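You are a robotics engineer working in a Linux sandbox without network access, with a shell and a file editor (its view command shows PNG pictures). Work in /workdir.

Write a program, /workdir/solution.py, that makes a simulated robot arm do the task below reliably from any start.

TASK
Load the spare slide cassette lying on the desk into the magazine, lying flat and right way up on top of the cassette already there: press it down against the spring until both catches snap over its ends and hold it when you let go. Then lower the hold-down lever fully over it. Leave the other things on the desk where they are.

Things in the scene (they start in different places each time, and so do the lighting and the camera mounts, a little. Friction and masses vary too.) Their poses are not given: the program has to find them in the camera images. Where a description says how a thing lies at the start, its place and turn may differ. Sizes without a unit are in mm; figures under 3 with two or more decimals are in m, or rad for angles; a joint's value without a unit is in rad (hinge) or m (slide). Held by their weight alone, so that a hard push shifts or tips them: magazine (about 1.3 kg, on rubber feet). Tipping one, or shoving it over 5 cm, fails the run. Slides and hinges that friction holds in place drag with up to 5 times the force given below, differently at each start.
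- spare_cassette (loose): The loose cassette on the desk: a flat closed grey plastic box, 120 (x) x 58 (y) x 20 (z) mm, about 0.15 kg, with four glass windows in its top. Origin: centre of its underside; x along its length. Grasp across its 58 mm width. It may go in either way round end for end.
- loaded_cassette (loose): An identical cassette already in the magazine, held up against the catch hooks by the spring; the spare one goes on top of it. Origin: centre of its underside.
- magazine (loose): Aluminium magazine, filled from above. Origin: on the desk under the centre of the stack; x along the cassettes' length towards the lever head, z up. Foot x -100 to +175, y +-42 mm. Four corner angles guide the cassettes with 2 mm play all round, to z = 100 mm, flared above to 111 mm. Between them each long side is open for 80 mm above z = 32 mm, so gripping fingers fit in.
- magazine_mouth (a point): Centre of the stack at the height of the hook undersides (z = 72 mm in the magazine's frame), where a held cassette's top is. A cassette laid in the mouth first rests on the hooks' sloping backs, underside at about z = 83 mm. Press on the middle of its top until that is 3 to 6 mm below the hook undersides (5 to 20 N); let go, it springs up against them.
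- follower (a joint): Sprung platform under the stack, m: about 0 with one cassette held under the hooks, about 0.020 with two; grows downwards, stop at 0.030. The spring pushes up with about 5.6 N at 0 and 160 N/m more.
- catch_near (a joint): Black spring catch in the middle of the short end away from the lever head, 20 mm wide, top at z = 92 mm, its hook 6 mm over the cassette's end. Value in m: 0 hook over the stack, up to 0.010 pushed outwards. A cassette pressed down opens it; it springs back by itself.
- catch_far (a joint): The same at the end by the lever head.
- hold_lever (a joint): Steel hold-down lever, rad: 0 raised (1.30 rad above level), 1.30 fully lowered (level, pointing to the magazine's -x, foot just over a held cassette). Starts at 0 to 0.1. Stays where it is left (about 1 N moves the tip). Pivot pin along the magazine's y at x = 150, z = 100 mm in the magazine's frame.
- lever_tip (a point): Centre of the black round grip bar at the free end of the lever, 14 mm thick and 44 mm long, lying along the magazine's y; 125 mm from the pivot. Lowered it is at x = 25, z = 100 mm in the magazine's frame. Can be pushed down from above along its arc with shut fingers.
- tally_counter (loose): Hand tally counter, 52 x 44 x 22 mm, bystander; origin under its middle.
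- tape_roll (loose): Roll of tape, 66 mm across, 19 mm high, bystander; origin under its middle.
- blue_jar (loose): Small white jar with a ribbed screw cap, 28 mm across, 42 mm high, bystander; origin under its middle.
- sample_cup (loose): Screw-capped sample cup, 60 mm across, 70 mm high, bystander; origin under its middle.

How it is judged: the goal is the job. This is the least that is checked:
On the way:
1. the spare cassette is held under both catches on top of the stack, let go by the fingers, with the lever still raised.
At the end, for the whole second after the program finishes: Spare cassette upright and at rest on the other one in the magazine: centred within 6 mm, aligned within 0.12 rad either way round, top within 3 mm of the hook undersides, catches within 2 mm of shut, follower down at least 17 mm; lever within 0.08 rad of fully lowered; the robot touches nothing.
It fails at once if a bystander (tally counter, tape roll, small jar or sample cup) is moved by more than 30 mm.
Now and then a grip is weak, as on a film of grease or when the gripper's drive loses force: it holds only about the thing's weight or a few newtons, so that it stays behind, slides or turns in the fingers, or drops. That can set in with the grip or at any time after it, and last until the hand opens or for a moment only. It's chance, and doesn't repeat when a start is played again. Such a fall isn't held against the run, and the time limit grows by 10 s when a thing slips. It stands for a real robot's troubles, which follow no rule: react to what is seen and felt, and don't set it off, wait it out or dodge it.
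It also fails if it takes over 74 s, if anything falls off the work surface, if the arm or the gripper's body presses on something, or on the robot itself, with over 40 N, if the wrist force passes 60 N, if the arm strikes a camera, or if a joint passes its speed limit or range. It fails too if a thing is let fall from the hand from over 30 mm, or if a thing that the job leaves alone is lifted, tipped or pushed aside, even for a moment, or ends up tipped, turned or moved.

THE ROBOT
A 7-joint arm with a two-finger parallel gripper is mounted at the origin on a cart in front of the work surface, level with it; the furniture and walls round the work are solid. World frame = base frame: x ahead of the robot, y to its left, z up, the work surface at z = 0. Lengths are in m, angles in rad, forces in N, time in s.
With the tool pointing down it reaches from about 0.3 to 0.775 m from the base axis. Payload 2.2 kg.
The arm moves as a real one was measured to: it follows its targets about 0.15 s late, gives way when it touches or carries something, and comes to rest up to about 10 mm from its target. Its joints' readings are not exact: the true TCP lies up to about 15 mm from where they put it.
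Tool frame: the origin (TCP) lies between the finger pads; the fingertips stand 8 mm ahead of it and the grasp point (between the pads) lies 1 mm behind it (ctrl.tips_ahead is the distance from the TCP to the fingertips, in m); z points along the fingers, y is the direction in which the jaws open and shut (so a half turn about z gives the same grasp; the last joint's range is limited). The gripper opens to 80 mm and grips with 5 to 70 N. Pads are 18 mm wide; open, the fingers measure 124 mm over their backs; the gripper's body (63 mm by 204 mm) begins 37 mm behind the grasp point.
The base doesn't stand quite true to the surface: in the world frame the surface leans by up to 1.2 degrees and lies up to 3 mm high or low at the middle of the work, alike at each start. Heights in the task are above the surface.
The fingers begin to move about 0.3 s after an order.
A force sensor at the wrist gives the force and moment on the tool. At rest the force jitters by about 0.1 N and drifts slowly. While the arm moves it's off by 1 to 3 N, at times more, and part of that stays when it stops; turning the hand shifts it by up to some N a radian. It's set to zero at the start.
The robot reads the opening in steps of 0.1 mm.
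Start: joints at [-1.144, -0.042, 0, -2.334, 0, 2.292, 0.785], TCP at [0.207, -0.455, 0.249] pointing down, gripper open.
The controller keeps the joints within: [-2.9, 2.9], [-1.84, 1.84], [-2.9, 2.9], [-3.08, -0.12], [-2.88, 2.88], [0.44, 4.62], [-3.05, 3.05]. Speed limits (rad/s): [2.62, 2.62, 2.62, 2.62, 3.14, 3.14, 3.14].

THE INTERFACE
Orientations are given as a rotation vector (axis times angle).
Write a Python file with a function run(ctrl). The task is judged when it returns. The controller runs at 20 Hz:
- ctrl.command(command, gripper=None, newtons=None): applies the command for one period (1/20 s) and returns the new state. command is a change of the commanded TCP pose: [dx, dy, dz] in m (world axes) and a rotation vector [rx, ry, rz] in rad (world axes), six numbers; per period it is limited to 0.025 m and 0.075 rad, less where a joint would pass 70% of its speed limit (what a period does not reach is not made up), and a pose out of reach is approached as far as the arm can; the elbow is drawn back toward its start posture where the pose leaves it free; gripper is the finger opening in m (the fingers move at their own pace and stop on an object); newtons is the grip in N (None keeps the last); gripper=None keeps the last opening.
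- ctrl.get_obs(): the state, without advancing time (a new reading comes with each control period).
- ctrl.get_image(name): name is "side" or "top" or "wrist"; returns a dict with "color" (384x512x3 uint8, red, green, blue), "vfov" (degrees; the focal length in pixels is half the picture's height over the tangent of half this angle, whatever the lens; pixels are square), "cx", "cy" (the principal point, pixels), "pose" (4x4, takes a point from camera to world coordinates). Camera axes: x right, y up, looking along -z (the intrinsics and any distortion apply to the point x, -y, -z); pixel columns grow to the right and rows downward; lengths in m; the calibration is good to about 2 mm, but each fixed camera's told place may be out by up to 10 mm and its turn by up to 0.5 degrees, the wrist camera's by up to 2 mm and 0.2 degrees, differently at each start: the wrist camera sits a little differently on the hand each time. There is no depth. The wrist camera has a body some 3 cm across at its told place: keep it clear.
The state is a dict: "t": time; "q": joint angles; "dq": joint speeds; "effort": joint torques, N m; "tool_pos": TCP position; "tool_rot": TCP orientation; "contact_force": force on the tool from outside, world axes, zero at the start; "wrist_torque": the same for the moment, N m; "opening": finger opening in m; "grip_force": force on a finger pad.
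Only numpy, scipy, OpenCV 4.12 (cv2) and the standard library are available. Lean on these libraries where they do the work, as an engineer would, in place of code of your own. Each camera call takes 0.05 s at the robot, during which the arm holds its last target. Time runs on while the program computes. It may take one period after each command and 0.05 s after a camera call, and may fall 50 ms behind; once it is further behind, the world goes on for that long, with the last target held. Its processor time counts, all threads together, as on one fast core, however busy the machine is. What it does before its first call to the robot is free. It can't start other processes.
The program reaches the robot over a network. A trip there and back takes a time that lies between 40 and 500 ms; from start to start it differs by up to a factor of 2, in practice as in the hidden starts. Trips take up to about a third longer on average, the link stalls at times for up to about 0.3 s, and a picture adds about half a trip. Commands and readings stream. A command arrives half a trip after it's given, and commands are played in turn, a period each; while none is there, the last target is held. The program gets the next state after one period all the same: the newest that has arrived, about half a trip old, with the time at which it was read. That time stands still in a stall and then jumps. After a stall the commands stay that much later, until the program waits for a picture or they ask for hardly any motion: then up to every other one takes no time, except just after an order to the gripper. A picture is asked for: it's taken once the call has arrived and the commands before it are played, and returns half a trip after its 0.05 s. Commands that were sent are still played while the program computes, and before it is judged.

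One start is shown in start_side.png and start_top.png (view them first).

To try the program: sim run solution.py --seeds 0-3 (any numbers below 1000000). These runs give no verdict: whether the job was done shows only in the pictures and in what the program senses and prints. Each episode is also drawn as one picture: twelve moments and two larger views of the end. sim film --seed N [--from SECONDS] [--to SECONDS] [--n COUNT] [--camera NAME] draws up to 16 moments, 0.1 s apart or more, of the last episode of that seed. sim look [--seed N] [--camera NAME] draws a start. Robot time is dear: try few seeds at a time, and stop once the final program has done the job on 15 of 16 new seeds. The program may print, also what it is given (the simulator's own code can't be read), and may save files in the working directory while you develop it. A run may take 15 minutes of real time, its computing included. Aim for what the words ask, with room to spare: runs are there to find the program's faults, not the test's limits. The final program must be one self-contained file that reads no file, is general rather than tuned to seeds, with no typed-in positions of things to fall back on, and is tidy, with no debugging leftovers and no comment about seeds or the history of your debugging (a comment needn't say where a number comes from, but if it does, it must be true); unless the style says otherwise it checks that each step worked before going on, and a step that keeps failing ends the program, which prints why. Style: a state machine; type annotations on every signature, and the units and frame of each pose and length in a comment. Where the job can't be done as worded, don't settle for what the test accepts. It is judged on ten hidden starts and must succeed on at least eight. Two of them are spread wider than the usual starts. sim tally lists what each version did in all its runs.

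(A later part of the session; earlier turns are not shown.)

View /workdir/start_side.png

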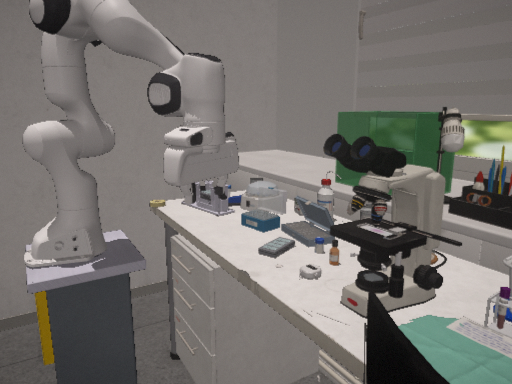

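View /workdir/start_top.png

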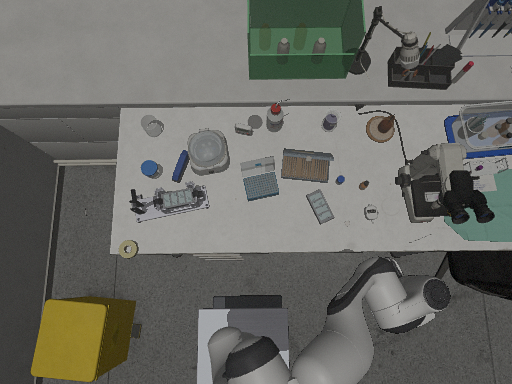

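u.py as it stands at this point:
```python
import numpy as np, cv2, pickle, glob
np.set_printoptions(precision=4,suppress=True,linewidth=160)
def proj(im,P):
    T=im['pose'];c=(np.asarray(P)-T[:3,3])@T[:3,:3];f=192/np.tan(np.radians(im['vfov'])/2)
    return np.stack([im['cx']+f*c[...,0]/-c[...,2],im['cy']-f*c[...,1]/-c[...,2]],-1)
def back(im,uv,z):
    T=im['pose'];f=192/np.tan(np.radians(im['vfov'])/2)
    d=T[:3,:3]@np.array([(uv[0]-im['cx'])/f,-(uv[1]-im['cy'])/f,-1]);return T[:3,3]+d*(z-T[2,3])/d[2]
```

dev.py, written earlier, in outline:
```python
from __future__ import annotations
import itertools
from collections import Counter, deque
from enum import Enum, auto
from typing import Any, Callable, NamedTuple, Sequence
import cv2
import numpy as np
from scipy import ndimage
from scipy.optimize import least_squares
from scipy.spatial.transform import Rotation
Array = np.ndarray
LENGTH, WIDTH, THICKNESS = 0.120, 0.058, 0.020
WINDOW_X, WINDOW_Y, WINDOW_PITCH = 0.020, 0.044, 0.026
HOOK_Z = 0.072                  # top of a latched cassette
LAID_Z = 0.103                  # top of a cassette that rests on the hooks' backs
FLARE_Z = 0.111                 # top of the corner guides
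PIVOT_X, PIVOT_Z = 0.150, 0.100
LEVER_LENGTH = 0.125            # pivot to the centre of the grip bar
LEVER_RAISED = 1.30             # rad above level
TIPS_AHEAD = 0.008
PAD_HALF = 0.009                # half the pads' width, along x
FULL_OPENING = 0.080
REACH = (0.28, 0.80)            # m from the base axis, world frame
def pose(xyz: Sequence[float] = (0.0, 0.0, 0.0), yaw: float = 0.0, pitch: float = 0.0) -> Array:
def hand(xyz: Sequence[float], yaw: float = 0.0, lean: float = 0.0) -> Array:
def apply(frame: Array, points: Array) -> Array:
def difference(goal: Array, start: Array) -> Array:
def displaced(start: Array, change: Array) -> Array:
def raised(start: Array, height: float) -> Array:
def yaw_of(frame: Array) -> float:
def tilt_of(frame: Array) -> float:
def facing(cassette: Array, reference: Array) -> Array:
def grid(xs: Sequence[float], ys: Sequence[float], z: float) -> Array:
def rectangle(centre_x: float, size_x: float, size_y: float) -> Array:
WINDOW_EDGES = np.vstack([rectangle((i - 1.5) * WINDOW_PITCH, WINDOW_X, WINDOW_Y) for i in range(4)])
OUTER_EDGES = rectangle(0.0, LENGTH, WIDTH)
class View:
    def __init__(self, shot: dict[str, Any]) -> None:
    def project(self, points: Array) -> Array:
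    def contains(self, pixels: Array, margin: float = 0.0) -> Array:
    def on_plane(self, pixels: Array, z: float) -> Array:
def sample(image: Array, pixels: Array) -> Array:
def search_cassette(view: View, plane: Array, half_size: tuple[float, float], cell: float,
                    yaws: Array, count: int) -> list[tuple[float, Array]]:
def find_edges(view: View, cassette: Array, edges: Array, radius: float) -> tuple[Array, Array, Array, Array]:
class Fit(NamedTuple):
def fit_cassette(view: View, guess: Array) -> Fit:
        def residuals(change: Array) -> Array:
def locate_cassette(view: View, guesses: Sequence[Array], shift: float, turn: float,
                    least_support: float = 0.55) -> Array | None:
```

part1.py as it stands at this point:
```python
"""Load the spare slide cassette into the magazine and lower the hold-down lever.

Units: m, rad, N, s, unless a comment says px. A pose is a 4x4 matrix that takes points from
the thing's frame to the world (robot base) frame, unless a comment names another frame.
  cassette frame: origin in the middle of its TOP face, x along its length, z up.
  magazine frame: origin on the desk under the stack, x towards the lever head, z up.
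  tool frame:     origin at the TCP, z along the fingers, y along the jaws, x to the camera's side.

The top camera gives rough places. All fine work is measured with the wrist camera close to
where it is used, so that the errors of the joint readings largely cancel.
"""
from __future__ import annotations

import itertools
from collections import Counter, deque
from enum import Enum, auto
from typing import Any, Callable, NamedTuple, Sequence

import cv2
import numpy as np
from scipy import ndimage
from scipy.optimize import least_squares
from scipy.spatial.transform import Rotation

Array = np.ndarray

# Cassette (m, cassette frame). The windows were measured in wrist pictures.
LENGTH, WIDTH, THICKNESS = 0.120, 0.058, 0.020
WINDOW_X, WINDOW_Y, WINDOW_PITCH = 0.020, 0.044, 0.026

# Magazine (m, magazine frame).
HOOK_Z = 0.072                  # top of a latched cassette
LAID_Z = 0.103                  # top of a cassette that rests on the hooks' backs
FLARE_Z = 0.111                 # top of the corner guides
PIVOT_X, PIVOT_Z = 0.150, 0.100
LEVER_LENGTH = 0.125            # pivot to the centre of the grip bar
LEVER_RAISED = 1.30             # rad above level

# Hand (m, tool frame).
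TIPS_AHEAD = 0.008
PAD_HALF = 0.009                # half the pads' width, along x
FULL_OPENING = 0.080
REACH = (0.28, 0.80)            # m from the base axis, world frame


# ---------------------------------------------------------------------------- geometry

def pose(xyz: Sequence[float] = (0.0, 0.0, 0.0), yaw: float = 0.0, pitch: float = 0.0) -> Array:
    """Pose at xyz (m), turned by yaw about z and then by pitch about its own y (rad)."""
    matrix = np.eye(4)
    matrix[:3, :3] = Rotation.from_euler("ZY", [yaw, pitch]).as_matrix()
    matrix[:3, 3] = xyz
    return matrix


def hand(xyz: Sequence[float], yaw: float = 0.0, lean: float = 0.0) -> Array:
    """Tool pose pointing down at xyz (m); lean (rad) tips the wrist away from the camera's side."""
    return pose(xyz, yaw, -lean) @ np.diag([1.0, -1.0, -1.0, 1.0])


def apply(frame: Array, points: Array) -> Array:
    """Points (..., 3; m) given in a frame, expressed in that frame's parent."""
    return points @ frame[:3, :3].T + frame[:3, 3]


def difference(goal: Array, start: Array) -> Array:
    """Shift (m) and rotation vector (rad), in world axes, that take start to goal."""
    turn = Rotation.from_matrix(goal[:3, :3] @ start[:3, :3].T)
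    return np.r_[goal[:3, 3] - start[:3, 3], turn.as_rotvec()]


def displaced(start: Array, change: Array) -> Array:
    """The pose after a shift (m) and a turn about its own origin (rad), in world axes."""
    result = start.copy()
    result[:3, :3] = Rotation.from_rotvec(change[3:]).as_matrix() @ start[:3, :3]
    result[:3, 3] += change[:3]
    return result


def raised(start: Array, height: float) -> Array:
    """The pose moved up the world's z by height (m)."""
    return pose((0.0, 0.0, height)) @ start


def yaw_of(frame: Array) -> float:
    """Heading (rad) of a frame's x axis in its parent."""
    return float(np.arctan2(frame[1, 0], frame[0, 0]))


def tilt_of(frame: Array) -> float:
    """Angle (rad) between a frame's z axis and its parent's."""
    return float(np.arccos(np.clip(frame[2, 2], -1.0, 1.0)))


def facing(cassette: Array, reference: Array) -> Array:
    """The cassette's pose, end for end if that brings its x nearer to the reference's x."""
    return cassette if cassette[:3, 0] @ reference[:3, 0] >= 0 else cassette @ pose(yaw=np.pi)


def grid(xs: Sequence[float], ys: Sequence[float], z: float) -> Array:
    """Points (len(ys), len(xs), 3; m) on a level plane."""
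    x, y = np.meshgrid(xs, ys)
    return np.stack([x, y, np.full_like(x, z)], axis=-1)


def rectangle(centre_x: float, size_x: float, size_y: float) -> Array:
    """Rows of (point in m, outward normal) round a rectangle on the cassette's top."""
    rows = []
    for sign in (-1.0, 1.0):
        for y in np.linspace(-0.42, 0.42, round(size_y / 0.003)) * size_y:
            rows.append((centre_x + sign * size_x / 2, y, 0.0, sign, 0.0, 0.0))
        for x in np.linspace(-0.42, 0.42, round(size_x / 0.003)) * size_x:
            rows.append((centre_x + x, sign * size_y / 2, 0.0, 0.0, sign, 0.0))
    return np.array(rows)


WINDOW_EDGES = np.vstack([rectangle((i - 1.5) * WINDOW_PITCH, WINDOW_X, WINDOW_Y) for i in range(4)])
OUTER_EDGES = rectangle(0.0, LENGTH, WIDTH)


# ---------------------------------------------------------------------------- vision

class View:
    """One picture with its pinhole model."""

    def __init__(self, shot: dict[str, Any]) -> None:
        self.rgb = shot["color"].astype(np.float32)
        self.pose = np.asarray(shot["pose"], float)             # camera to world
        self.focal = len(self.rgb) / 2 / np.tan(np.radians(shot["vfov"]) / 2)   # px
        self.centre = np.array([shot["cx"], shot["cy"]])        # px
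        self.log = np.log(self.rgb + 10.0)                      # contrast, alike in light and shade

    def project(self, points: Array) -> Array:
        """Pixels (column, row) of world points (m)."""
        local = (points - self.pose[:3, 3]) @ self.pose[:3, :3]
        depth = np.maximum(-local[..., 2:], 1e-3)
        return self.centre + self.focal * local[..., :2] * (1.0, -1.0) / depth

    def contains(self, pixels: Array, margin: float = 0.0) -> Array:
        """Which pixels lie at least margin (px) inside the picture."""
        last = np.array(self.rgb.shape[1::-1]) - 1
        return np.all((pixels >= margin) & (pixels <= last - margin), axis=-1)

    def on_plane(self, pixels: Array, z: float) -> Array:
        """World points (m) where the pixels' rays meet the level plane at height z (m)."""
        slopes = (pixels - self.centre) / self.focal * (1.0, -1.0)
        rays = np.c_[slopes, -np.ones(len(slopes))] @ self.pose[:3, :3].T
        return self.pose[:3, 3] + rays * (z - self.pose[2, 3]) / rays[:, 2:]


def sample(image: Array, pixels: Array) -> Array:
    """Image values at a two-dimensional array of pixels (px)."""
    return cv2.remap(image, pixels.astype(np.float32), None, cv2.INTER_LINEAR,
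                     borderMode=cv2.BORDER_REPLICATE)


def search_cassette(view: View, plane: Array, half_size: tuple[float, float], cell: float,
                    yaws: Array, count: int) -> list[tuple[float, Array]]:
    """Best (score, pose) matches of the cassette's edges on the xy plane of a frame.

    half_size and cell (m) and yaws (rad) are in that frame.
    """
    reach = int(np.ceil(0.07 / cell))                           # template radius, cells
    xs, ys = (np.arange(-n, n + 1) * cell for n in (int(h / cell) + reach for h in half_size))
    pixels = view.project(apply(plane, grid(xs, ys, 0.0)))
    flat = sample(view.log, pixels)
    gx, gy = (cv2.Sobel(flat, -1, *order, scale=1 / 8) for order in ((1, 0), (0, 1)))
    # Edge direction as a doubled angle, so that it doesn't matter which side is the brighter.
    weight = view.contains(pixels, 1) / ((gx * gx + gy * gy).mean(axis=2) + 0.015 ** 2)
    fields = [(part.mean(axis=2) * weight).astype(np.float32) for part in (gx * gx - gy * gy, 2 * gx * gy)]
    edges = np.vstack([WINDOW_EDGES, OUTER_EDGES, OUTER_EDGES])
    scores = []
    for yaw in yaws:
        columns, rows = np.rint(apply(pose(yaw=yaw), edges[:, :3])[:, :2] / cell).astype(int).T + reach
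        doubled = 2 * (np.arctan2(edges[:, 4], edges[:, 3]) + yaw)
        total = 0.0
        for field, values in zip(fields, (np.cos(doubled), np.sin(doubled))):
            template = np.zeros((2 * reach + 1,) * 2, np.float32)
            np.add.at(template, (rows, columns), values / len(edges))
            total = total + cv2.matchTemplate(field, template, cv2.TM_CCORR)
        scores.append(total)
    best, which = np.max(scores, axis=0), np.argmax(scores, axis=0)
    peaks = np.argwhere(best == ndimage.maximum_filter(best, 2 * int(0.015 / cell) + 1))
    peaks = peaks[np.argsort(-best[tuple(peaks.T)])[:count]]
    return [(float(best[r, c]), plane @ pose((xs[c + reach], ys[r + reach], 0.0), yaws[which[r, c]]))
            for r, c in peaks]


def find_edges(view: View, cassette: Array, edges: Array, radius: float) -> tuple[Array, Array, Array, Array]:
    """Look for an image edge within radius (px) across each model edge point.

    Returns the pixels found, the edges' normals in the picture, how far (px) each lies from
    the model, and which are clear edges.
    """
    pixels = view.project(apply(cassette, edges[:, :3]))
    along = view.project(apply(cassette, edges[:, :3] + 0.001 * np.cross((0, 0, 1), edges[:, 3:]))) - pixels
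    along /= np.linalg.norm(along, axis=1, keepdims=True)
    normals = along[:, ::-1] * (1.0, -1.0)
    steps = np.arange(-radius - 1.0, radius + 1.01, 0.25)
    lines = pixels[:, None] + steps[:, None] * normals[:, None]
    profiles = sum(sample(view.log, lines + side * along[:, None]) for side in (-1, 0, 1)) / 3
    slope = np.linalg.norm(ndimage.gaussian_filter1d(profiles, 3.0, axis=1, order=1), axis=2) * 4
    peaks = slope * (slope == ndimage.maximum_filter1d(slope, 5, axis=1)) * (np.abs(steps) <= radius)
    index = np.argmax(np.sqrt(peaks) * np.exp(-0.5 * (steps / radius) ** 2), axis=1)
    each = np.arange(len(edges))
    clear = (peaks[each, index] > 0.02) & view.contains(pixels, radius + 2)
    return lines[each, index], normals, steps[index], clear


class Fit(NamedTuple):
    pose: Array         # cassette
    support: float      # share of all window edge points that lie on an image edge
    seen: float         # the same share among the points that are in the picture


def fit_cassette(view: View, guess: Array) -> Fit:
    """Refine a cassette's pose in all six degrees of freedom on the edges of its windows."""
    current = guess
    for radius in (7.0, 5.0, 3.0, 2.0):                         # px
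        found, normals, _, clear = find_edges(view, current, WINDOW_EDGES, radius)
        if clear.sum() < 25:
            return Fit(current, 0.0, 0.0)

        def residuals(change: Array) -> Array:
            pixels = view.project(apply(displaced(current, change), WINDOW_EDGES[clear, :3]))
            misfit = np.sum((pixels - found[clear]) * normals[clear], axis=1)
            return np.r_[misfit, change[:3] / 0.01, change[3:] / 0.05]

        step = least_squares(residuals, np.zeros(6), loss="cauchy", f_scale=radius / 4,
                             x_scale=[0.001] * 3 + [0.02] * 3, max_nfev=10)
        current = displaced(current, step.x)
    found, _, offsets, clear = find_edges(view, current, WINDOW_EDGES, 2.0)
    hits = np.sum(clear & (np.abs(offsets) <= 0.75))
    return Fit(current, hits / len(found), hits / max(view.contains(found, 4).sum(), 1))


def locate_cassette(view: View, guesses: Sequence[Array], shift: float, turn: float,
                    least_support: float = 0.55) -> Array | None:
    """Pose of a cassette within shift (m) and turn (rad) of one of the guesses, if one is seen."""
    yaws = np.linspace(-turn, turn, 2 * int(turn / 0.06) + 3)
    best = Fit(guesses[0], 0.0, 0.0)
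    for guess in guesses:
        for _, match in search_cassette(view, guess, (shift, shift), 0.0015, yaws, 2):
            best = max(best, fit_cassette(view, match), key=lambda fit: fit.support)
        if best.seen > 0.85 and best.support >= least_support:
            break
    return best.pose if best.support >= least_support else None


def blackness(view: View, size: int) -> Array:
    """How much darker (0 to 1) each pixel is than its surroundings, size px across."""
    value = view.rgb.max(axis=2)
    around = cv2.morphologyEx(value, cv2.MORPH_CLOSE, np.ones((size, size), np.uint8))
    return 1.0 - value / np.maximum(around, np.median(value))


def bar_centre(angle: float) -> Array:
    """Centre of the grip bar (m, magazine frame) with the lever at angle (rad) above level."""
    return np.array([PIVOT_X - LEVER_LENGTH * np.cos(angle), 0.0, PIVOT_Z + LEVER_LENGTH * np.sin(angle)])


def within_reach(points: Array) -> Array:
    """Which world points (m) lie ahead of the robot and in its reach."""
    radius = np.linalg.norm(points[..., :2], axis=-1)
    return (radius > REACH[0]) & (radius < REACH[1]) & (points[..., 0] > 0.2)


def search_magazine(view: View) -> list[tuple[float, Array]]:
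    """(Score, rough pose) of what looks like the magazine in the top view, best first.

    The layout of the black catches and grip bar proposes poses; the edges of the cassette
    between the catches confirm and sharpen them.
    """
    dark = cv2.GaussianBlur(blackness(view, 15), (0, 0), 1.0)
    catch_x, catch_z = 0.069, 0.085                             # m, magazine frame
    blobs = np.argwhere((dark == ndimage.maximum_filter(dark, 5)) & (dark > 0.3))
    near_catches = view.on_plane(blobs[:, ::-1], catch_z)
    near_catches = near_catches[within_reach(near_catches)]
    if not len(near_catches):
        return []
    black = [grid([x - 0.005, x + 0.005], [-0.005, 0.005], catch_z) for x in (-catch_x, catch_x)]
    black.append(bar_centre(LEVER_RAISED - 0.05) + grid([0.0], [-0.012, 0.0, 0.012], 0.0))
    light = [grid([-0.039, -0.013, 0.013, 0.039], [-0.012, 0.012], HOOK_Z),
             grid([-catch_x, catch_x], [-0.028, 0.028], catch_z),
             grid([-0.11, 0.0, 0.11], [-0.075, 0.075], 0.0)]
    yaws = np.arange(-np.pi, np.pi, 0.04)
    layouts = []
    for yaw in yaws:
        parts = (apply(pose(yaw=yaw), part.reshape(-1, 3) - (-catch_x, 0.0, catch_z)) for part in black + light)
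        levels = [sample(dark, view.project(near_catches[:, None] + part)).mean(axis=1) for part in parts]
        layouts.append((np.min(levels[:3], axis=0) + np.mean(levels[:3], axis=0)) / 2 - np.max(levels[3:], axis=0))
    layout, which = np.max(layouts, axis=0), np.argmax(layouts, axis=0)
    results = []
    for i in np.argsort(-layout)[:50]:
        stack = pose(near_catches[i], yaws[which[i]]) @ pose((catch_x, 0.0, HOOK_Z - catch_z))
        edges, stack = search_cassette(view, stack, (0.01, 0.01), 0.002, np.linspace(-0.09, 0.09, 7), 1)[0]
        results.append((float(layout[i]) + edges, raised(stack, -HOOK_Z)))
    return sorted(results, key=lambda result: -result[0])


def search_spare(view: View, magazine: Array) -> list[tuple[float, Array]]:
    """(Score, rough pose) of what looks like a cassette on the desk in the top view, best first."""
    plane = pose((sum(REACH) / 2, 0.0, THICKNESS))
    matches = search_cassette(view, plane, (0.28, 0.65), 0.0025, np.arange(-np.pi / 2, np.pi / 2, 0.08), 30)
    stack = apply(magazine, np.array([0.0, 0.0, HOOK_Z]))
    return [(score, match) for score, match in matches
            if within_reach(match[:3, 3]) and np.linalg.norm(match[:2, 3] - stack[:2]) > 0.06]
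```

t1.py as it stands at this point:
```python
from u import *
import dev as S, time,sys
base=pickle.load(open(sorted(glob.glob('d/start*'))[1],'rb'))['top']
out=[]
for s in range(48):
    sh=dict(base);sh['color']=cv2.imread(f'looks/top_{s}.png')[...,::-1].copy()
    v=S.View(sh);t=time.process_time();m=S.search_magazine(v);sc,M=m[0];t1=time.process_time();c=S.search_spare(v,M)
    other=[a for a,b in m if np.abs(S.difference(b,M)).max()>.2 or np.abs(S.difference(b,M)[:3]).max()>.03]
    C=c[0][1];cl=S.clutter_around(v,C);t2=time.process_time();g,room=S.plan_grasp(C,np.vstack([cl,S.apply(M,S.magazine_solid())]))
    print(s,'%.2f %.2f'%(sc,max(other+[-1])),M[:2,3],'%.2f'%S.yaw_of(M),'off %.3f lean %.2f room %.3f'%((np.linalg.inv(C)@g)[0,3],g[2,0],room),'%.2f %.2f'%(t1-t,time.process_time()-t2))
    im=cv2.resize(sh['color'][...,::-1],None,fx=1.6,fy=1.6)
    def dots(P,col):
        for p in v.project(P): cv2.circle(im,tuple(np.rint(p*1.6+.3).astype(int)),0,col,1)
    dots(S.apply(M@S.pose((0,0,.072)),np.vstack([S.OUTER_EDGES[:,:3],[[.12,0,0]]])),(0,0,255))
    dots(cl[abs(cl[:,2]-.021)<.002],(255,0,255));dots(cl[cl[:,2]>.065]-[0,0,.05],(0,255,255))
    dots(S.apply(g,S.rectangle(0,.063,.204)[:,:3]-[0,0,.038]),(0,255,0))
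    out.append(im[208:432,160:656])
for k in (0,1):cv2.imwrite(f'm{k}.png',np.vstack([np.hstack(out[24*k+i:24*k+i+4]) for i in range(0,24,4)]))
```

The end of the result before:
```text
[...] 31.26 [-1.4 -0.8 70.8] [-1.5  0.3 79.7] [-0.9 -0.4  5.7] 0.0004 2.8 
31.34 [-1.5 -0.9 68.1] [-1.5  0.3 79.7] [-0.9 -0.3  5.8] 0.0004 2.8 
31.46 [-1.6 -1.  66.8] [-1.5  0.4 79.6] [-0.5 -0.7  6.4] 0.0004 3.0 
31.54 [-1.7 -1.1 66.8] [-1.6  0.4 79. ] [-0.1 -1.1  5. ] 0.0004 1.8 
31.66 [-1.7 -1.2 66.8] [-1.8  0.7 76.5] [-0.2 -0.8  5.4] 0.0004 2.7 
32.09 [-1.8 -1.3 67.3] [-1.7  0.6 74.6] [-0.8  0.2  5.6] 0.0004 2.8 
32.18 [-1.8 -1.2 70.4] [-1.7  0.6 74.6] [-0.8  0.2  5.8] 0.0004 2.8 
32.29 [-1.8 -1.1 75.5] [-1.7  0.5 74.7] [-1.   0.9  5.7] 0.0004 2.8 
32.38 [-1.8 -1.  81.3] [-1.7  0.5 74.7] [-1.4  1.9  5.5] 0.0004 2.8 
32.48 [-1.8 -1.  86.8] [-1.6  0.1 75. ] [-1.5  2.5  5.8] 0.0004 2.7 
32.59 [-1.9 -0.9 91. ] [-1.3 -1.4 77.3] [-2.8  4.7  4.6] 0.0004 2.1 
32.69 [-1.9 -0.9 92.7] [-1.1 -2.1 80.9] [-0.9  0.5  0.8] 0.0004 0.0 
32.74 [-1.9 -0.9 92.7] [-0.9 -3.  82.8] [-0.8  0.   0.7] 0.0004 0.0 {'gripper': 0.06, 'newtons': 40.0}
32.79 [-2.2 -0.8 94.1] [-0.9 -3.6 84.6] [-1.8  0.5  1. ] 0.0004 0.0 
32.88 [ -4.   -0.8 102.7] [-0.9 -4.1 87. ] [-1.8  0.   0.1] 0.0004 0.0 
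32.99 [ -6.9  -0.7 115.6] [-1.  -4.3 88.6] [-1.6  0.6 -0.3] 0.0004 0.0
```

```bash
cd /workdir; python3 - <<'E'
s=open('part1.py').read()
a=s.index('def search_magazine');b=s.index('def search_spare')
s=s[:a]+'''def search_desk(view: View, z: float, count: int) -> list[tuple[float, Array]]:
    """(Score, rough pose) of what looks like a cassette with its top at height z (m) in the top view."""
    matches = search_cassette(view, pose((sum(REACH) / 2, 0.0, z)), (0.28, 0.65), 0.0025,
                              np.arange(-np.pi / 2, np.pi / 2, 0.07), count)
    return [(score, match) for score, match in matches if within_reach(match[:3, 3])]


def search_magazine(view: View) -> list[tuple[float, Array]]:
    """(Score, rough pose) of what looks like the magazine in the top view, best first.

    It is a cassette with a black catch at each end and the black grip bar beyond one of them.
    """
    dark = cv2.GaussianBlur(blackness(view, 15), (0, 0), 1.0)
    catch_x, catch_z = 0.069, 0.085                             # m, magazine frame
    black = [grid([x - 0.005, x + 0.005], [-0.005, 0.005], catch_z) for x in (-catch_x, catch_x)]
    black.append(bar_centre(LEVER_RAISED - 0.05) + grid([0.0], [-0.012, 0.0, 0.012], 0.0))
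    light = [grid([-0.039, -0.013, 0.013, 0.039], [-0.012, 0.012], HOOK_Z),
             grid([-0.11, 0.0, 0.11], [-0.075, 0.075], 0.0)]
    results = []
    for (edges, stack), end in itertools.product(search_desk(view, HOOK_Z, 150), (0.0, np.pi)):
        magazine = stack @ pose((0.0, 0.0, -HOOK_Z), end)
        levels = [sample(dark, view.project(apply(magazine, part))).mean() for part in black + light]
        layout = (min(levels[:2]) + np.mean(levels[:3])) / 2 - max(levels[3:])
        results.append((edges + float(layout), magazine))
    return sorted(results, key=lambda result: -result[0])


def search_spare(view: View, magazine: Array) -> list[tuple[float, Array]]:
    """(Score, rough pose) of what looks like a cassette on the desk in the top view, best first."""
    return [(score, match) for score, match in search_desk(view, THICKNESS, 30)
            if np.linalg.norm(match[:2, 3] - magazine[:2, 3]) > 0.06]
'''
open('part1.py','w').write(s)
E
cat part1.py part2.py wrap.py > dev.py; cat > t4.py <<'E'
from u import *
import dev as S, time,sys
base=pickle.load(open(sorted(glob.glob('d/start*'))[1],'rb'))['top']
rows=[]
for s in range(168):
    sh=dict(base);sh['color']=cv2.imread(f'looks/top_{s}.png')[...,::-1].copy()
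    v=S.View(sh);t=time.process_time();m=S.search_magazine(v);sc,M=m[0];t1=time.process_time();c=S.search_spare(v,M)
    other=max([a for a,b in m if np.abs(S.difference(b,M)).max()>.2 or np.abs(S.difference(b,M)[:3]).max()>.03]+[-1])
    C=c[0][1];cl=S.clutter_around(v,C);g,room=S.plan_grasp(C,np.vstack([cl,S.apply(M,S.magazine_solid())]))
    off=(np.linalg.inv(C)@g)[0,3]
    rows.append([sc,sc-other,*M[:2,3],S.yaw_of(M),c[0][0],*C[:2,3],room,t1-t])
    if sc-other<.15 or not 1<S.yaw_of(M)<2.2 or room<.005 or abs(off)>.01 or c[0][0]<.55: print(s,np.array(rows[-1]).round(3),'off %.3f lean %.2f'%(off,g[2,0]))
rows=np.array(rows);print(rows.min(0),rows.max(0))
E
OMP_NUM_THREADS=1 python3 t4.py
```

```text
0 [ 1.291  0.133  0.445  0.032  1.229  0.864  0.45  -0.23   0.027  0.275] off -0.000 lean 0.10
1 [ 1.364  0.128  0.442  0.17   1.851  0.831  0.5   -0.322  0.016  0.25 ] off 0.000 lean 0.10
2 [ 1.239  0.061  0.413  0.18   1.369  0.716  0.445 -0.18   0.045  0.247] off 0.000 lean 0.10
3 [ 1.044  0.071  0.468  0.128  1.571  0.474  0.42  -0.24   0.057  0.244] off 0.000 lean 0.10
4 [ 1.053  0.092  0.393  0.035  1.299  0.738  0.475 -0.278  0.016  0.244] off -0.000 lean 0.10
5 [ 1.304  0.112  0.44   0.075  1.439  0.802  0.393 -0.095  0.     0.225] off -0.024 lean 0.20
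6 [ 1.097  0.106  0.43  -0.01   1.439  0.799  0.458 -0.242  0.023  0.219] off 0.000 lean 0.10
7 [ 1.176  0.093  0.48   0.218  1.369  0.747  0.438 -0.112  0.01   0.214] off -0.000 lean 0.10
8 [ 1.099  0.117  0.398  0.173  1.781  0.703  0.408 -0.173  0.023  0.224] off -0.000 lean 0.10
9 [ 1.236  0.08   0.483  0.098  1.571  0.753  0.45  -0.308  0.013  0.214] off 0.000 lean 0.10
10 [ 1.232  0.108  0.402  0.095  1.439  0.801  0.413 -0.24   0.012  0.232] off 0.000 lean 0.10
11 [ 1.252  0.09   0.408  0.065  1.229  0.896  0.45  -0.295  0.027  0.235] off 0.000 lean 0.10
12 [ 1.293  0.12   0.438  0.143  1.369  0.786  0.415 -0.252  0.032  0.245] off 0.000 lean 0.10
13 [ 1.044  0.07   0.503  0.128  1.369  0.756  0.47  -0.283  0.028  0.253] off 0.000 lean 0.10
14 [ 1.232  0.109  0.498  0.165  1.711  0.856  0.465 -0.17   0.007  0.241] off -0.016 lean 0.10
15 [ 0.989  0.025  0.438  0.255  1.159  0.644  0.378 -0.24   0.023  0.24 ] off 0.000 lean 0.10
16 [ 1.241  0.087  0.508  0.165  1.369  0.704  0.44  -0.155  0.008  0.201] off -0.000 lean 0.10
17 [ 1.185  0.087  0.452  0.112  1.439  0.775  0.428 -0.24   0.029  0.193] off 0.000 lean 0.10
18 [ 1.276  0.084  0.468  0.14   1.299  0.817  0.483 -0.355  0.011  0.201] off 0.000 lean 0.10
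19 [ 1.075  0.073  0.418  0.17   1.299  0.855  0.418 -0.085  0.024  0.196] off 0.000 lean 0.10
20 [ 1.362  0.081  0.445  0.168  1.571  0.876  0.418 -0.2    0.023  0.203] off 0.000 lean 0.10
21 [ 1.069  0.069  0.465  0.19   1.299  0.787  0.402 -0.15   0.029  0.195] off 0.000 lean 0.10
22 [ 1.309  0.112  0.458  0.128  1.571  0.775  0.418 -0.322  0.016  0.195] off 0.000 lean 0.10
23 [ 1.293  0.096  0.415  0.045  1.369  0.769  0.435 -0.288  0.024  0.195] off -0.000 lean 0.10
24 [ 1.239  0.118  0.523  0.162  1.571  0.578  0.445 -0.148  0.015  0.203] off -0.000 lean 0.10
25 [ 1.233  0.102  0.425 -0.02   1.571  0.783  0.508 -0.35   0.012  0.203] off 0.000 lean 0.10
26 [ 1.248  0.109  0.495  0.138  1.641  0.823  0.373 -0.212  0.02   0.198] off 0.000 lean 0.10
27 [ 1.234  0.057  0.428  0.14   1.439  0.831  0.465 -0.27   0.029  0.198] off -0.000 lean 0.10
28 [ 1.295  0.099  0.468  0.18   1.369  0.819  0.43  -0.262  0.023  0.204] off 0.000 lean 0.10
29 [ 1.232  0.114  0.495  0.195  1.369  0.78   0.398 -0.135  0.052  0.203] off 0.000 lean 0.10
30 [ 1.338  0.092  0.503  0.19   1.571  0.863  0.408 -0.268  0.028  0.205] off 0.000 lean 0.10
31 [ 1.329  0.128  0.425  0.1    1.571  0.723  0.503 -0.34   0.007  0.204] off -0.000 lean 0.10
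32 [ 1.274  0.123  0.465  0.175  1.509  0.685  0.475 -0.262  0.03   0.206] off -0.000 lean 0.10
33 [ 1.302  0.118  0.503  0.168  1.299  0.913  0.393 -0.168  0.007  0.212] off 0.000 lean 0.10
34 [ 1.199  0.104  0.423  0.092  1.641  0.768  0.423 -0.198  0.024  0.21 ] off 0.000 lean 0.10
35 [ 1.094  0.097  0.523  0.152  1.781  0.795  0.483 -0.173  0.024  0.213] off 0.000 lean 0.10
36 [ 1.223  0.088  0.418  0.178  1.509  0.789  0.423 -0.168  0.009  0.245] off 0.000 lean 0.10
37 [ 1.254  0.042  0.5    0.23   1.641  0.808  0.473 -0.255  0.007  0.219] off 0.000 lean 0.10
38 [ 1.317  0.103  0.402 -0.022  1.509  0.86   0.418 -0.258  0.029  0.215] off 0.000 lean 0.10
39 [ 1.287  0.096  0.45   0.168  1.369  0.795  0.388 -0.19   0.012  0.223] off 0.000 lean 0.10
40 [ 1.266  0.077  0.448  0.098  1.159  0.836  0.383 -0.258  0.024  0.221] off 0.000 lean 0.10
41 [ 1.107  0.134  0.465  0.16   1.781  0.732  0.375 -0.152  0.027  0.209] off 0.000 lean 0.10
42 [ 1.124  0.095  0.49   0.178  1.571  0.862  0.423 -0.228  0.025  0.214] off -0.000 lean 0.10
43 [ 1.125  0.111  0.423  0.042  1.711  0.633  0.442 -0.212  0.024  0.214] off 0.000 lean 0.10
44 [ 1.272  0.129  0.41   0.08   1.781  0.853  0.45  -0.265  0.023  0.222] off 0.000 lean 0.10
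45 [ 1.321  0.139  0.415  0.098  1.781  0.833  0.473 -0.265  0.007  0.215] off 0.000 lean 0.10
46 [ 1.401  0.094  0.465  0.045  1.641  0.766  0.468 -0.155  0.008  0.212] off 0.000 lean 0.10
47 [ 1.117  0.09   0.462  0.178  1.229  0.725  0.418 -0.362  0.008  0.216] off 0.024 lean 0.10
48 [ 1.326  0.13   0.418  0.132  1.711  0.803  0.42  -0.175  0.023  0.217] off 0.000 lean 0.10
49 [ 1.223  0.067  0.473  0.173  1.571  0.772  0.448 -0.242  0.025  0.213] off -0.000 lean 0.10
50 [ 1.329  0.107  0.508  0.122  1.851  0.895  0.425 -0.155  0.047  0.21 ] off 0.000 lean 0.10
51 [ 1.323  0.106  0.462  0.158  1.439  0.842  0.44  -0.265  0.023  0.206] off 0.000 lean 0.10
52 [ 1.317  0.114  0.413  0.152  1.299  0.784  0.4   -0.13   0.016  0.212] off 0.000 lean 0.10
53 [ 1.276  0.081  0.428  0.13   1.641  0.811  0.48  -0.208  0.007  0.212] off 0.000 lean 0.10
54 [ 1.001  0.105  0.475  0.158  1.641  0.662  0.405 -0.268  0.024  0.208] off 0.000 lean 0.10
55 [ 1.364  0.115  0.47   0.242  1.509  0.844  0.493 -0.188  0.012  0.207] off 0.000 lean 0.10
56 [ 1.34   0.105  0.41   0.105  1.781  0.864  0.5   -0.22   0.012  0.21 ] off 0.000 lean 0.10
57 [ 1.375  0.102  0.462  0.12   1.369  0.862  0.415 -0.33   0.008  0.205] off -0.024 lean 0.10
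58 [ 1.176  0.066  0.485  0.258  1.369  0.854  0.395 -0.14   0.01   0.204] off 0.000 lean 0.10
59 [ 1.29   0.114  0.418  0.195  1.571  0.732  0.405 -0.07   0.033  0.203] off 0.000 lean 0.10
60 [ 1.106  0.103  0.508  0.162  1.711  0.783  0.39  -0.168  0.024  0.206] off 0.000 lean 0.10
61 [ 1.244  0.113  0.425  0.158  1.711  0.662  0.43  -0.122  0.029  0.209] off -0.000 lean 0.10
62 [ 1.279  0.098  0.445  0.238  1.439  0.855  0.383 -0.145  0.02   0.206] off 0.000 lean 0.10
63 [ 1.174  0.093  0.465  0.205  1.571  0.853  0.408 -0.062  0.01   0.201] off 0.000 lean 0.10
64 [ 1.024  0.131  0.39   0.122  1.369  0.585  0.375 -0.215  0.023  0.207] off 0.000 lean 0.10
65 [ 1.368  0.122  0.398  0.103  1.439  0.77   0.483 -0.15   0.006  0.202] off 0.016 lean 0.20
66 [ 1.346  0.098  0.48   0.198  1.571  0.855  0.438 -0.245  0.028  0.2  ] off 0.000 lean 0.10
67 [ 1.184  0.045  0.438  0.175  1.229  0.817  0.405 -0.09   0.007  0.205] off -0.000 lean 0.10
68 [ 1.293  0.102  0.418  0.138  1.571  0.847  0.433 -0.248  0.023  0.207] off 0.000 lean 0.10
69 [ 1.136  0.106  0.44   0.13   1.711  0.8    0.38  -0.18   0.015  0.201] off 0.000 lean 0.10
70 [ 1.102  0.064  0.418  0.122  1.921  0.851  0.433 -0.135  0.024  0.208] off 0.000 lean 0.10
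71 [ 0.945  0.064  0.518  0.118  1.571  0.75   0.465 -0.335  0.007  0.205] off 0.000 lean 0.10
72 [ 1.176  0.061  0.46   0.182  1.369  0.869  0.538 -0.255  0.006  0.194] off 0.008 lean 0.10
73 [ 1.266  0.085  0.478  0.132  1.921  0.76   0.405 -0.212  0.024  0.204] off 0.000 lean 0.10
74 [ 1.364  0.137  0.42   0.095  1.571  0.72   0.483 -0.23   0.008  0.213] off -0.000 lean 0.10
75 [ 1.283  0.136  0.385  0.02   1.711  0.79   0.493 -0.278  0.008  0.197] off 0.000 lean 0.10
76 [ 1.292  0.069  0.48   0.21   1.711  0.889  0.448 -0.125  0.025  0.213] off -0.000 lean 0.10
77 [ 1.332  0.117  0.503  0.12   1.439  0.898  0.44  -0.14   0.012  0.208] off 0.000 lean 0.10
78 [ 1.033  0.083  0.45   0.145  1.781  0.612  0.41  -0.21   0.053  0.206] off 0.000 lean 0.10
79 [ 1.053  0.058  0.405  0.162  1.159  0.818  0.4   -0.105  0.007  0.185] off -0.000 lean 0.10
80 [ 1.423  0.121  0.455  0.158  1.641  0.833  0.473 -0.318  0.02   0.185] off 0.000 lean 0.10
81 [ 1.233  0.05   0.535  0.132  1.571  0.865  0.478 -0.345  0.007  0.19 ] off 0.000 lean 0.10
82 [ 1.189  0.137  0.44   0.165  1.921  0.854  0.458 -0.235  0.032  0.188] off -0.000 lean 0.10
83 [ 1.143  0.092  0.513  0.158  1.439  0.774  0.495 -0.342  0.028  0.186] off -0.000 lean 0.10
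84 [ 1.205  0.138  0.415  0.112  1.781  0.801  0.388 -0.09   0.008  0.181] off 0.000 lean 0.10
85 [ 1.191  0.112  0.402  0.138  1.571  0.881  0.365 -0.225  0.023  0.189] off 0.000 lean 0.10
86 [ 1.141  0.074  0.478  0.19   1.439  0.854  0.428 -0.28   0.023  0.187] off 0.000 lean 0.10
87 [ 1.39   0.116  0.395  0.162  1.571  0.845  0.458 -0.218  0.023  0.185] off 0.000 lean 0.10
88 [ 1.31   0.137  0.423  0.038  1.641  0.756  0.395 -0.202  0.036  0.188] off 0.000 lean 0.10
89 [ 1.29   0.127  0.41   0.105  1.299  0.887  0.438 -0.168  0.023  0.192] off 0.000 lean 0.10
90 [ 1.003  0.075  0.405  0.065  1.439  0.804  0.468 -0.278  0.051  0.199] off -0.000 lean 0.10
91 [ 1.348  0.128  0.44   0.11   1.571  0.82   0.393 -0.222  0.004  0.204] off -0.008 lean 0.10
92 [ 1.017  0.037  0.418  0.08   1.369  0.843  0.395 -0.155  0.026  0.21 ] off 0.000 lean 0.10
93 [ 1.154  0.106  0.385  0.002  1.439  0.815  0.425 -0.365  0.016  0.219] off 0.000 lean 0.10
94 [ 1.337  0.083  0.508  0.2    1.229  0.74   0.44  -0.23   0.023  0.212] off 0.000 lean 0.10
95 [ 1.083  0.119  0.49   0.185  1.571  0.577  0.468 -0.248  0.028  0.206] off 0.000 lean 0.10
96 [ 1.144  0.033  0.533  0.192  1.509  0.819  0.428 -0.23   0.029  0.207] off 0.000 lean 0.10
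97 [ 1.141  0.099  0.452  0.192  1.781  0.8    0.452 -0.212  0.032  0.207] off 0.000 lean 0.10
98 [ 0.963  0.112  0.408  0.09   1.509  0.59   0.44  -0.222  0.036  0.205] off 0.000 lean 0.10
99 [ 0.967  0.05   0.43   0.198  1.851  0.586  0.41  -0.125  0.007  0.2  ] off -0.000 lean 0.10
100 [ 1.016  0.041  0.42   0.218  1.299  0.897  0.378 -0.24  -0.002  0.203] off 0.000 lean 0.10
101 [ 1.306  0.082  0.433  0.005  1.641  0.763  0.462 -0.245  0.016  0.202] off 0.000 lean 0.10
102 [ 1.242  0.084  0.433  0.143  1.439  0.819  0.465 -0.368  0.012  0.211] off 0.000 lean 0.10
103 [ 1.401  0.13   0.44   0.118  1.781  0.842  0.363 -0.29   0.008  0.201] off 0.000 lean 0.10
104 [ 1.196  0.105  0.44   0.152  1.229  0.705  0.395 -0.21   0.033  0.201] off 0.000 lean 0.10
105 [ 1.275  0.108  0.455  0.225  1.571  0.674  0.48  -0.225  0.013  0.207] off -0.000 lean 0.10
106 [ 1.371  0.081  0.413  0.105  1.571  0.761  0.452 -0.302  0.024  0.204] off 0.000 lean 0.10
107 [ 1.381  0.134  0.415  0.032  1.641  0.813  0.365 -0.16   0.008  0.212] off 0.000 lean 0.10
108 [ 1.304  0.128  0.44   0.022  1.439  0.837  0.44  -0.302  0.016  0.21 ] off -0.000 lean 0.10
109 [ 1.236  0.1    0.475  0.222  1.439  0.792  0.41  -0.225  0.023  0.211] off 0.000 lean 0.10
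110 [ 1.323  0.069  0.405  0.135  1.571  0.896  0.465 -0.26   0.017  0.207] off 0.000 lean 0.10
111 [ 1.404  0.128  0.415  0.082  1.571  0.896  0.375 -0.18   0.028  0.203] off 0.000 lean 0.10
112 [ 1.329  0.082  0.445  0.1    1.159  0.891  0.495 -0.245  0.004  0.204] off 0.008 lean 0.10
113 [ 0.918  0.063  0.438  0.122  1.571  0.707  0.483 -0.175  0.008  0.208] off -0.000 lean 0.10
114 [ 1.312  0.124  0.423  0.125  1.641  0.843  0.442 -0.358  0.02   0.216] off -0.000 lean 0.10
115 [ 0.994  0.068  0.475  0.192  1.641  0.88   0.38  -0.182  0.026  0.208] off 0.000 lean 0.10
116 [ 1.161  0.112  0.393  0.173  1.851  0.723  0.468 -0.208  0.013  0.209] off 0.000 lean 0.10
117 [ 1.331  0.073  0.462  0.175  1.439  0.842  0.475 -0.328  0.025  0.202] off 0.000 lean 0.10
118 [ 1.219  0.086  0.458  0.13   1.299  0.825  0.425 -0.265  0.032  0.203] off -0.000 lean 0.10
119 [ 1.168  0.099  0.44   0.062  1.439  0.785  0.483 -0.222  0.024  0.204] off -0.000 lean 0.10
120 [ 1.101  0.126  0.455  0.15   1.711  0.555  0.47  -0.238  0.029  0.201] off -0.000 lean 0.10
121 [ 1.148  0.067  0.473  0.22   1.711  0.834  0.442 -0.182  0.015  0.204] off 0.000 lean 0.10
122 [ 1.157  0.089  0.42   0.092  1.439  0.807  0.485 -0.202  0.033  0.205] off 0.000 lean 0.10
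123 [ 1.253  0.042  0.45   0.065  1.369  0.764  0.505 -0.275  0.007  0.204] off 0.000 lean 0.10
124 [ 1.149  0.107  0.515  0.155  1.571  0.594  0.398 -0.158  0.036  0.201] off 0.000 lean 0.10
125 [ 0.968  0.102  0.45   0.05   1.369  0.771  0.405 -0.173  0.029  0.209] off 0.000 lean 0.10
126 [ 1.298  0.123  0.385  0.162  1.921  0.79   0.523 -0.302  0.011  0.202] off 0.000 lean 0.10
127 [ 1.195  0.117  0.41   0.075  1.781  0.753  0.505 -0.202  0.01   0.233] off 0.000 lean 0.10
128 [ 1.409  0.077  0.473  0.228  1.509  0.802  0.498 -0.3    0.016  0.202] off 0.000 lean 0.10
129 [ 1.349  0.138  0.418  0.1    1.851  0.868  0.398 -0.145  0.023  0.209] off -0.000 lean 0.10
130 [ 1.377  0.135  0.438  0.028  1.641  0.857  0.46  -0.272  0.037  0.221] off 0.000 lean 0.10
131 [ 1.245  0.113  0.455  0.122  1.369  0.857  0.418 -0.128  0.023  0.219] off 0.000 lean 0.10
132 [ 1.303  0.138  0.46   0.173  1.851  0.928  0.518 -0.32   0.007  0.215] off 0.000 lean 0.10
133 [ 1.149  0.087  0.413  0.045  1.641  0.826  0.4   -0.15   0.021  0.208] off 0.000 lean 0.10
134 [ 1.304  0.105  0.428  0.178  1.641  0.812  0.383 -0.205  0.024  0.21 ] off -0.000 lean 0.10
135 [ 1.178  0.11   0.53   0.2    1.851  0.866  0.452 -0.192  0.023  0.207] off 0.000 lean 0.10
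136 [ 0.983  0.041  0.498  0.165  1.439  0.657  0.428 -0.202  0.026  0.211] off 0.000 lean 0.10
137 [ 1.388  0.084  0.425  0.168  1.641  0.782  0.478 -0.34   0.024  0.21 ] off 0.000 lean 0.10
138 [ 1.142  0.102  0.503  0.17   1.851  0.892  0.413 -0.125  0.023  0.209] off -0.000 lean 0.10
139 [ 1.143  0.092  0.4    0.068  1.229  0.799  0.393 -0.248  0.027  0.216] off 0.000 lean 0.10
140 [ 1.32   0.107  0.4    0.162  1.369  0.809  0.465 -0.115  0.007  0.224] off 0.000 lean 0.10
141 [ 1.393  0.074  0.415  0.292  1.439  0.842  0.353 -0.15   0.004  0.225] off -0.016 lean 0.10
142 [ 1.075  0.103  0.383  0.092  1.851  0.739  0.428 -0.245  0.036  0.229] off 0.000 lean 0.10
143 [ 1.183  0.088  0.508  0.132  1.571  0.864  0.43  -0.182  0.054  0.224] off -0.000 lean 0.10
144 [ 1.032  0.093  0.402 -0.04   1.369  0.837  0.48  -0.348  0.008  0.215] off -0.000 lean 0.10
145 [ 1.261  0.126  0.495  0.152  1.439  0.651  0.44  -0.252  0.024  0.236] off 0.000 lean 0.10
146 [ 1.178  0.038  0.462  0.17   1.509  0.851  0.483 -0.368  0.012  0.224] off -0.016 lean 0.10
147 [ 1.326  0.093  0.435  0.218  1.711  0.818  0.515 -0.31   0.004  0.232] off 0.024 lean 0.10
148 [ 1.317  0.129  0.438  0.12   1.509  0.771  0.418 -0.158  0.023  0.228] off 0.000 lean 0.10
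149 [ 1.214  0.142  0.418  0.108  1.641  0.794  0.41  -0.148  0.011  0.234] off 0.000 lean 0.10
150 [ 1.339  0.119  0.445  0.07   1.369  0.781  0.44  -0.31   0.02   0.255] off 0.000 lean 0.10
151 [ 1.105  0.089  0.452  0.038  1.571  0.854  0.455 -0.302  0.027  0.224] off 0.000 lean 0.10
152 [ 1.163  0.104  0.385  0.165  1.509  0.781  0.415 -0.28   0.028  0.226] off 0.000 lean 0.10
153 [ 1.233  0.113  0.423  0.12   1.781  0.812  0.448 -0.238  0.023  0.228] off 0.000 lean 0.10
154 [ 1.493  0.135  0.408  0.058  1.439  0.826  0.493 -0.228  0.014  0.221] off 0.000 lean 0.10
155 [ 1.336  0.118  0.48   0.14   1.641  0.807  0.44  -0.173  0.007  0.217] off -0.000 lean 0.10
156 [ 1.247  0.091  0.43   0.1    1.299  0.902  0.408 -0.318  0.019  0.215] off -0.000 lean 0.10
157 [ 1.337  0.092  0.478  0.182  1.439  0.789  0.478 -0.26   0.03   0.22 ] off 0.000 lean 0.10
158 [ 1.19   0.089  0.423  0.1    1.571  0.83   0.418 -0.232  0.025  0.215] off 0.000 lean 0.10
159 [ 1.307  0.13   0.413  0.06   1.369  0.781  0.423 -0.238  0.024  0.219] off 0.000 lean 0.10
160 [ 1.164  0.11   0.378  0.028  1.571  0.732  0.402 -0.173  0.012  0.221] off 0.000 lean 0.10
161 [ 1.285  0.108  0.375  0.115  1.439  0.871  0.478 -0.212  0.017  0.217] off -0.000 lean 0.10
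162 [ 1.334  0.097  0.48   0.145  1.711  0.918  0.42  -0.11   0.039  0.218] off -0.000 lean 0.10
163 [ 1.298  0.122  0.395  0.06   1.711  0.812  0.37  -0.248  0.023  0.222] off 0.000 lean 0.10
164 [ 1.243  0.064  0.483  0.21   1.299  0.837  0.37  -0.32   0.008  0.216] off -0.024 lean 0.10
165 [ 1.12   0.101  0.528  0.14   1.851  0.869  0.473 -0.27   0.028  0.215] off -0.000 lean 0.10
166 [ 1.294  0.136  0.41   0.005  1.369  0.8    0.495 -0.25   0.007  0.21 ] off 0.000 lean 0.10
167 [ 1.315  0.039  0.452  0.222  1.299  0.848  0.448 -0.35   0.015  0.219] off 0.000 lean 0.10
[ 0.9185  0.0253  0.375  -0.04    1.1592  0.4737  0.3525 -0.3675 -0.002   0.1815] [ 1.4932  0.1421  0.535   0.2925  1.9208  0.9282  0.5375 -0.0625  0.0566  0.2751]
```

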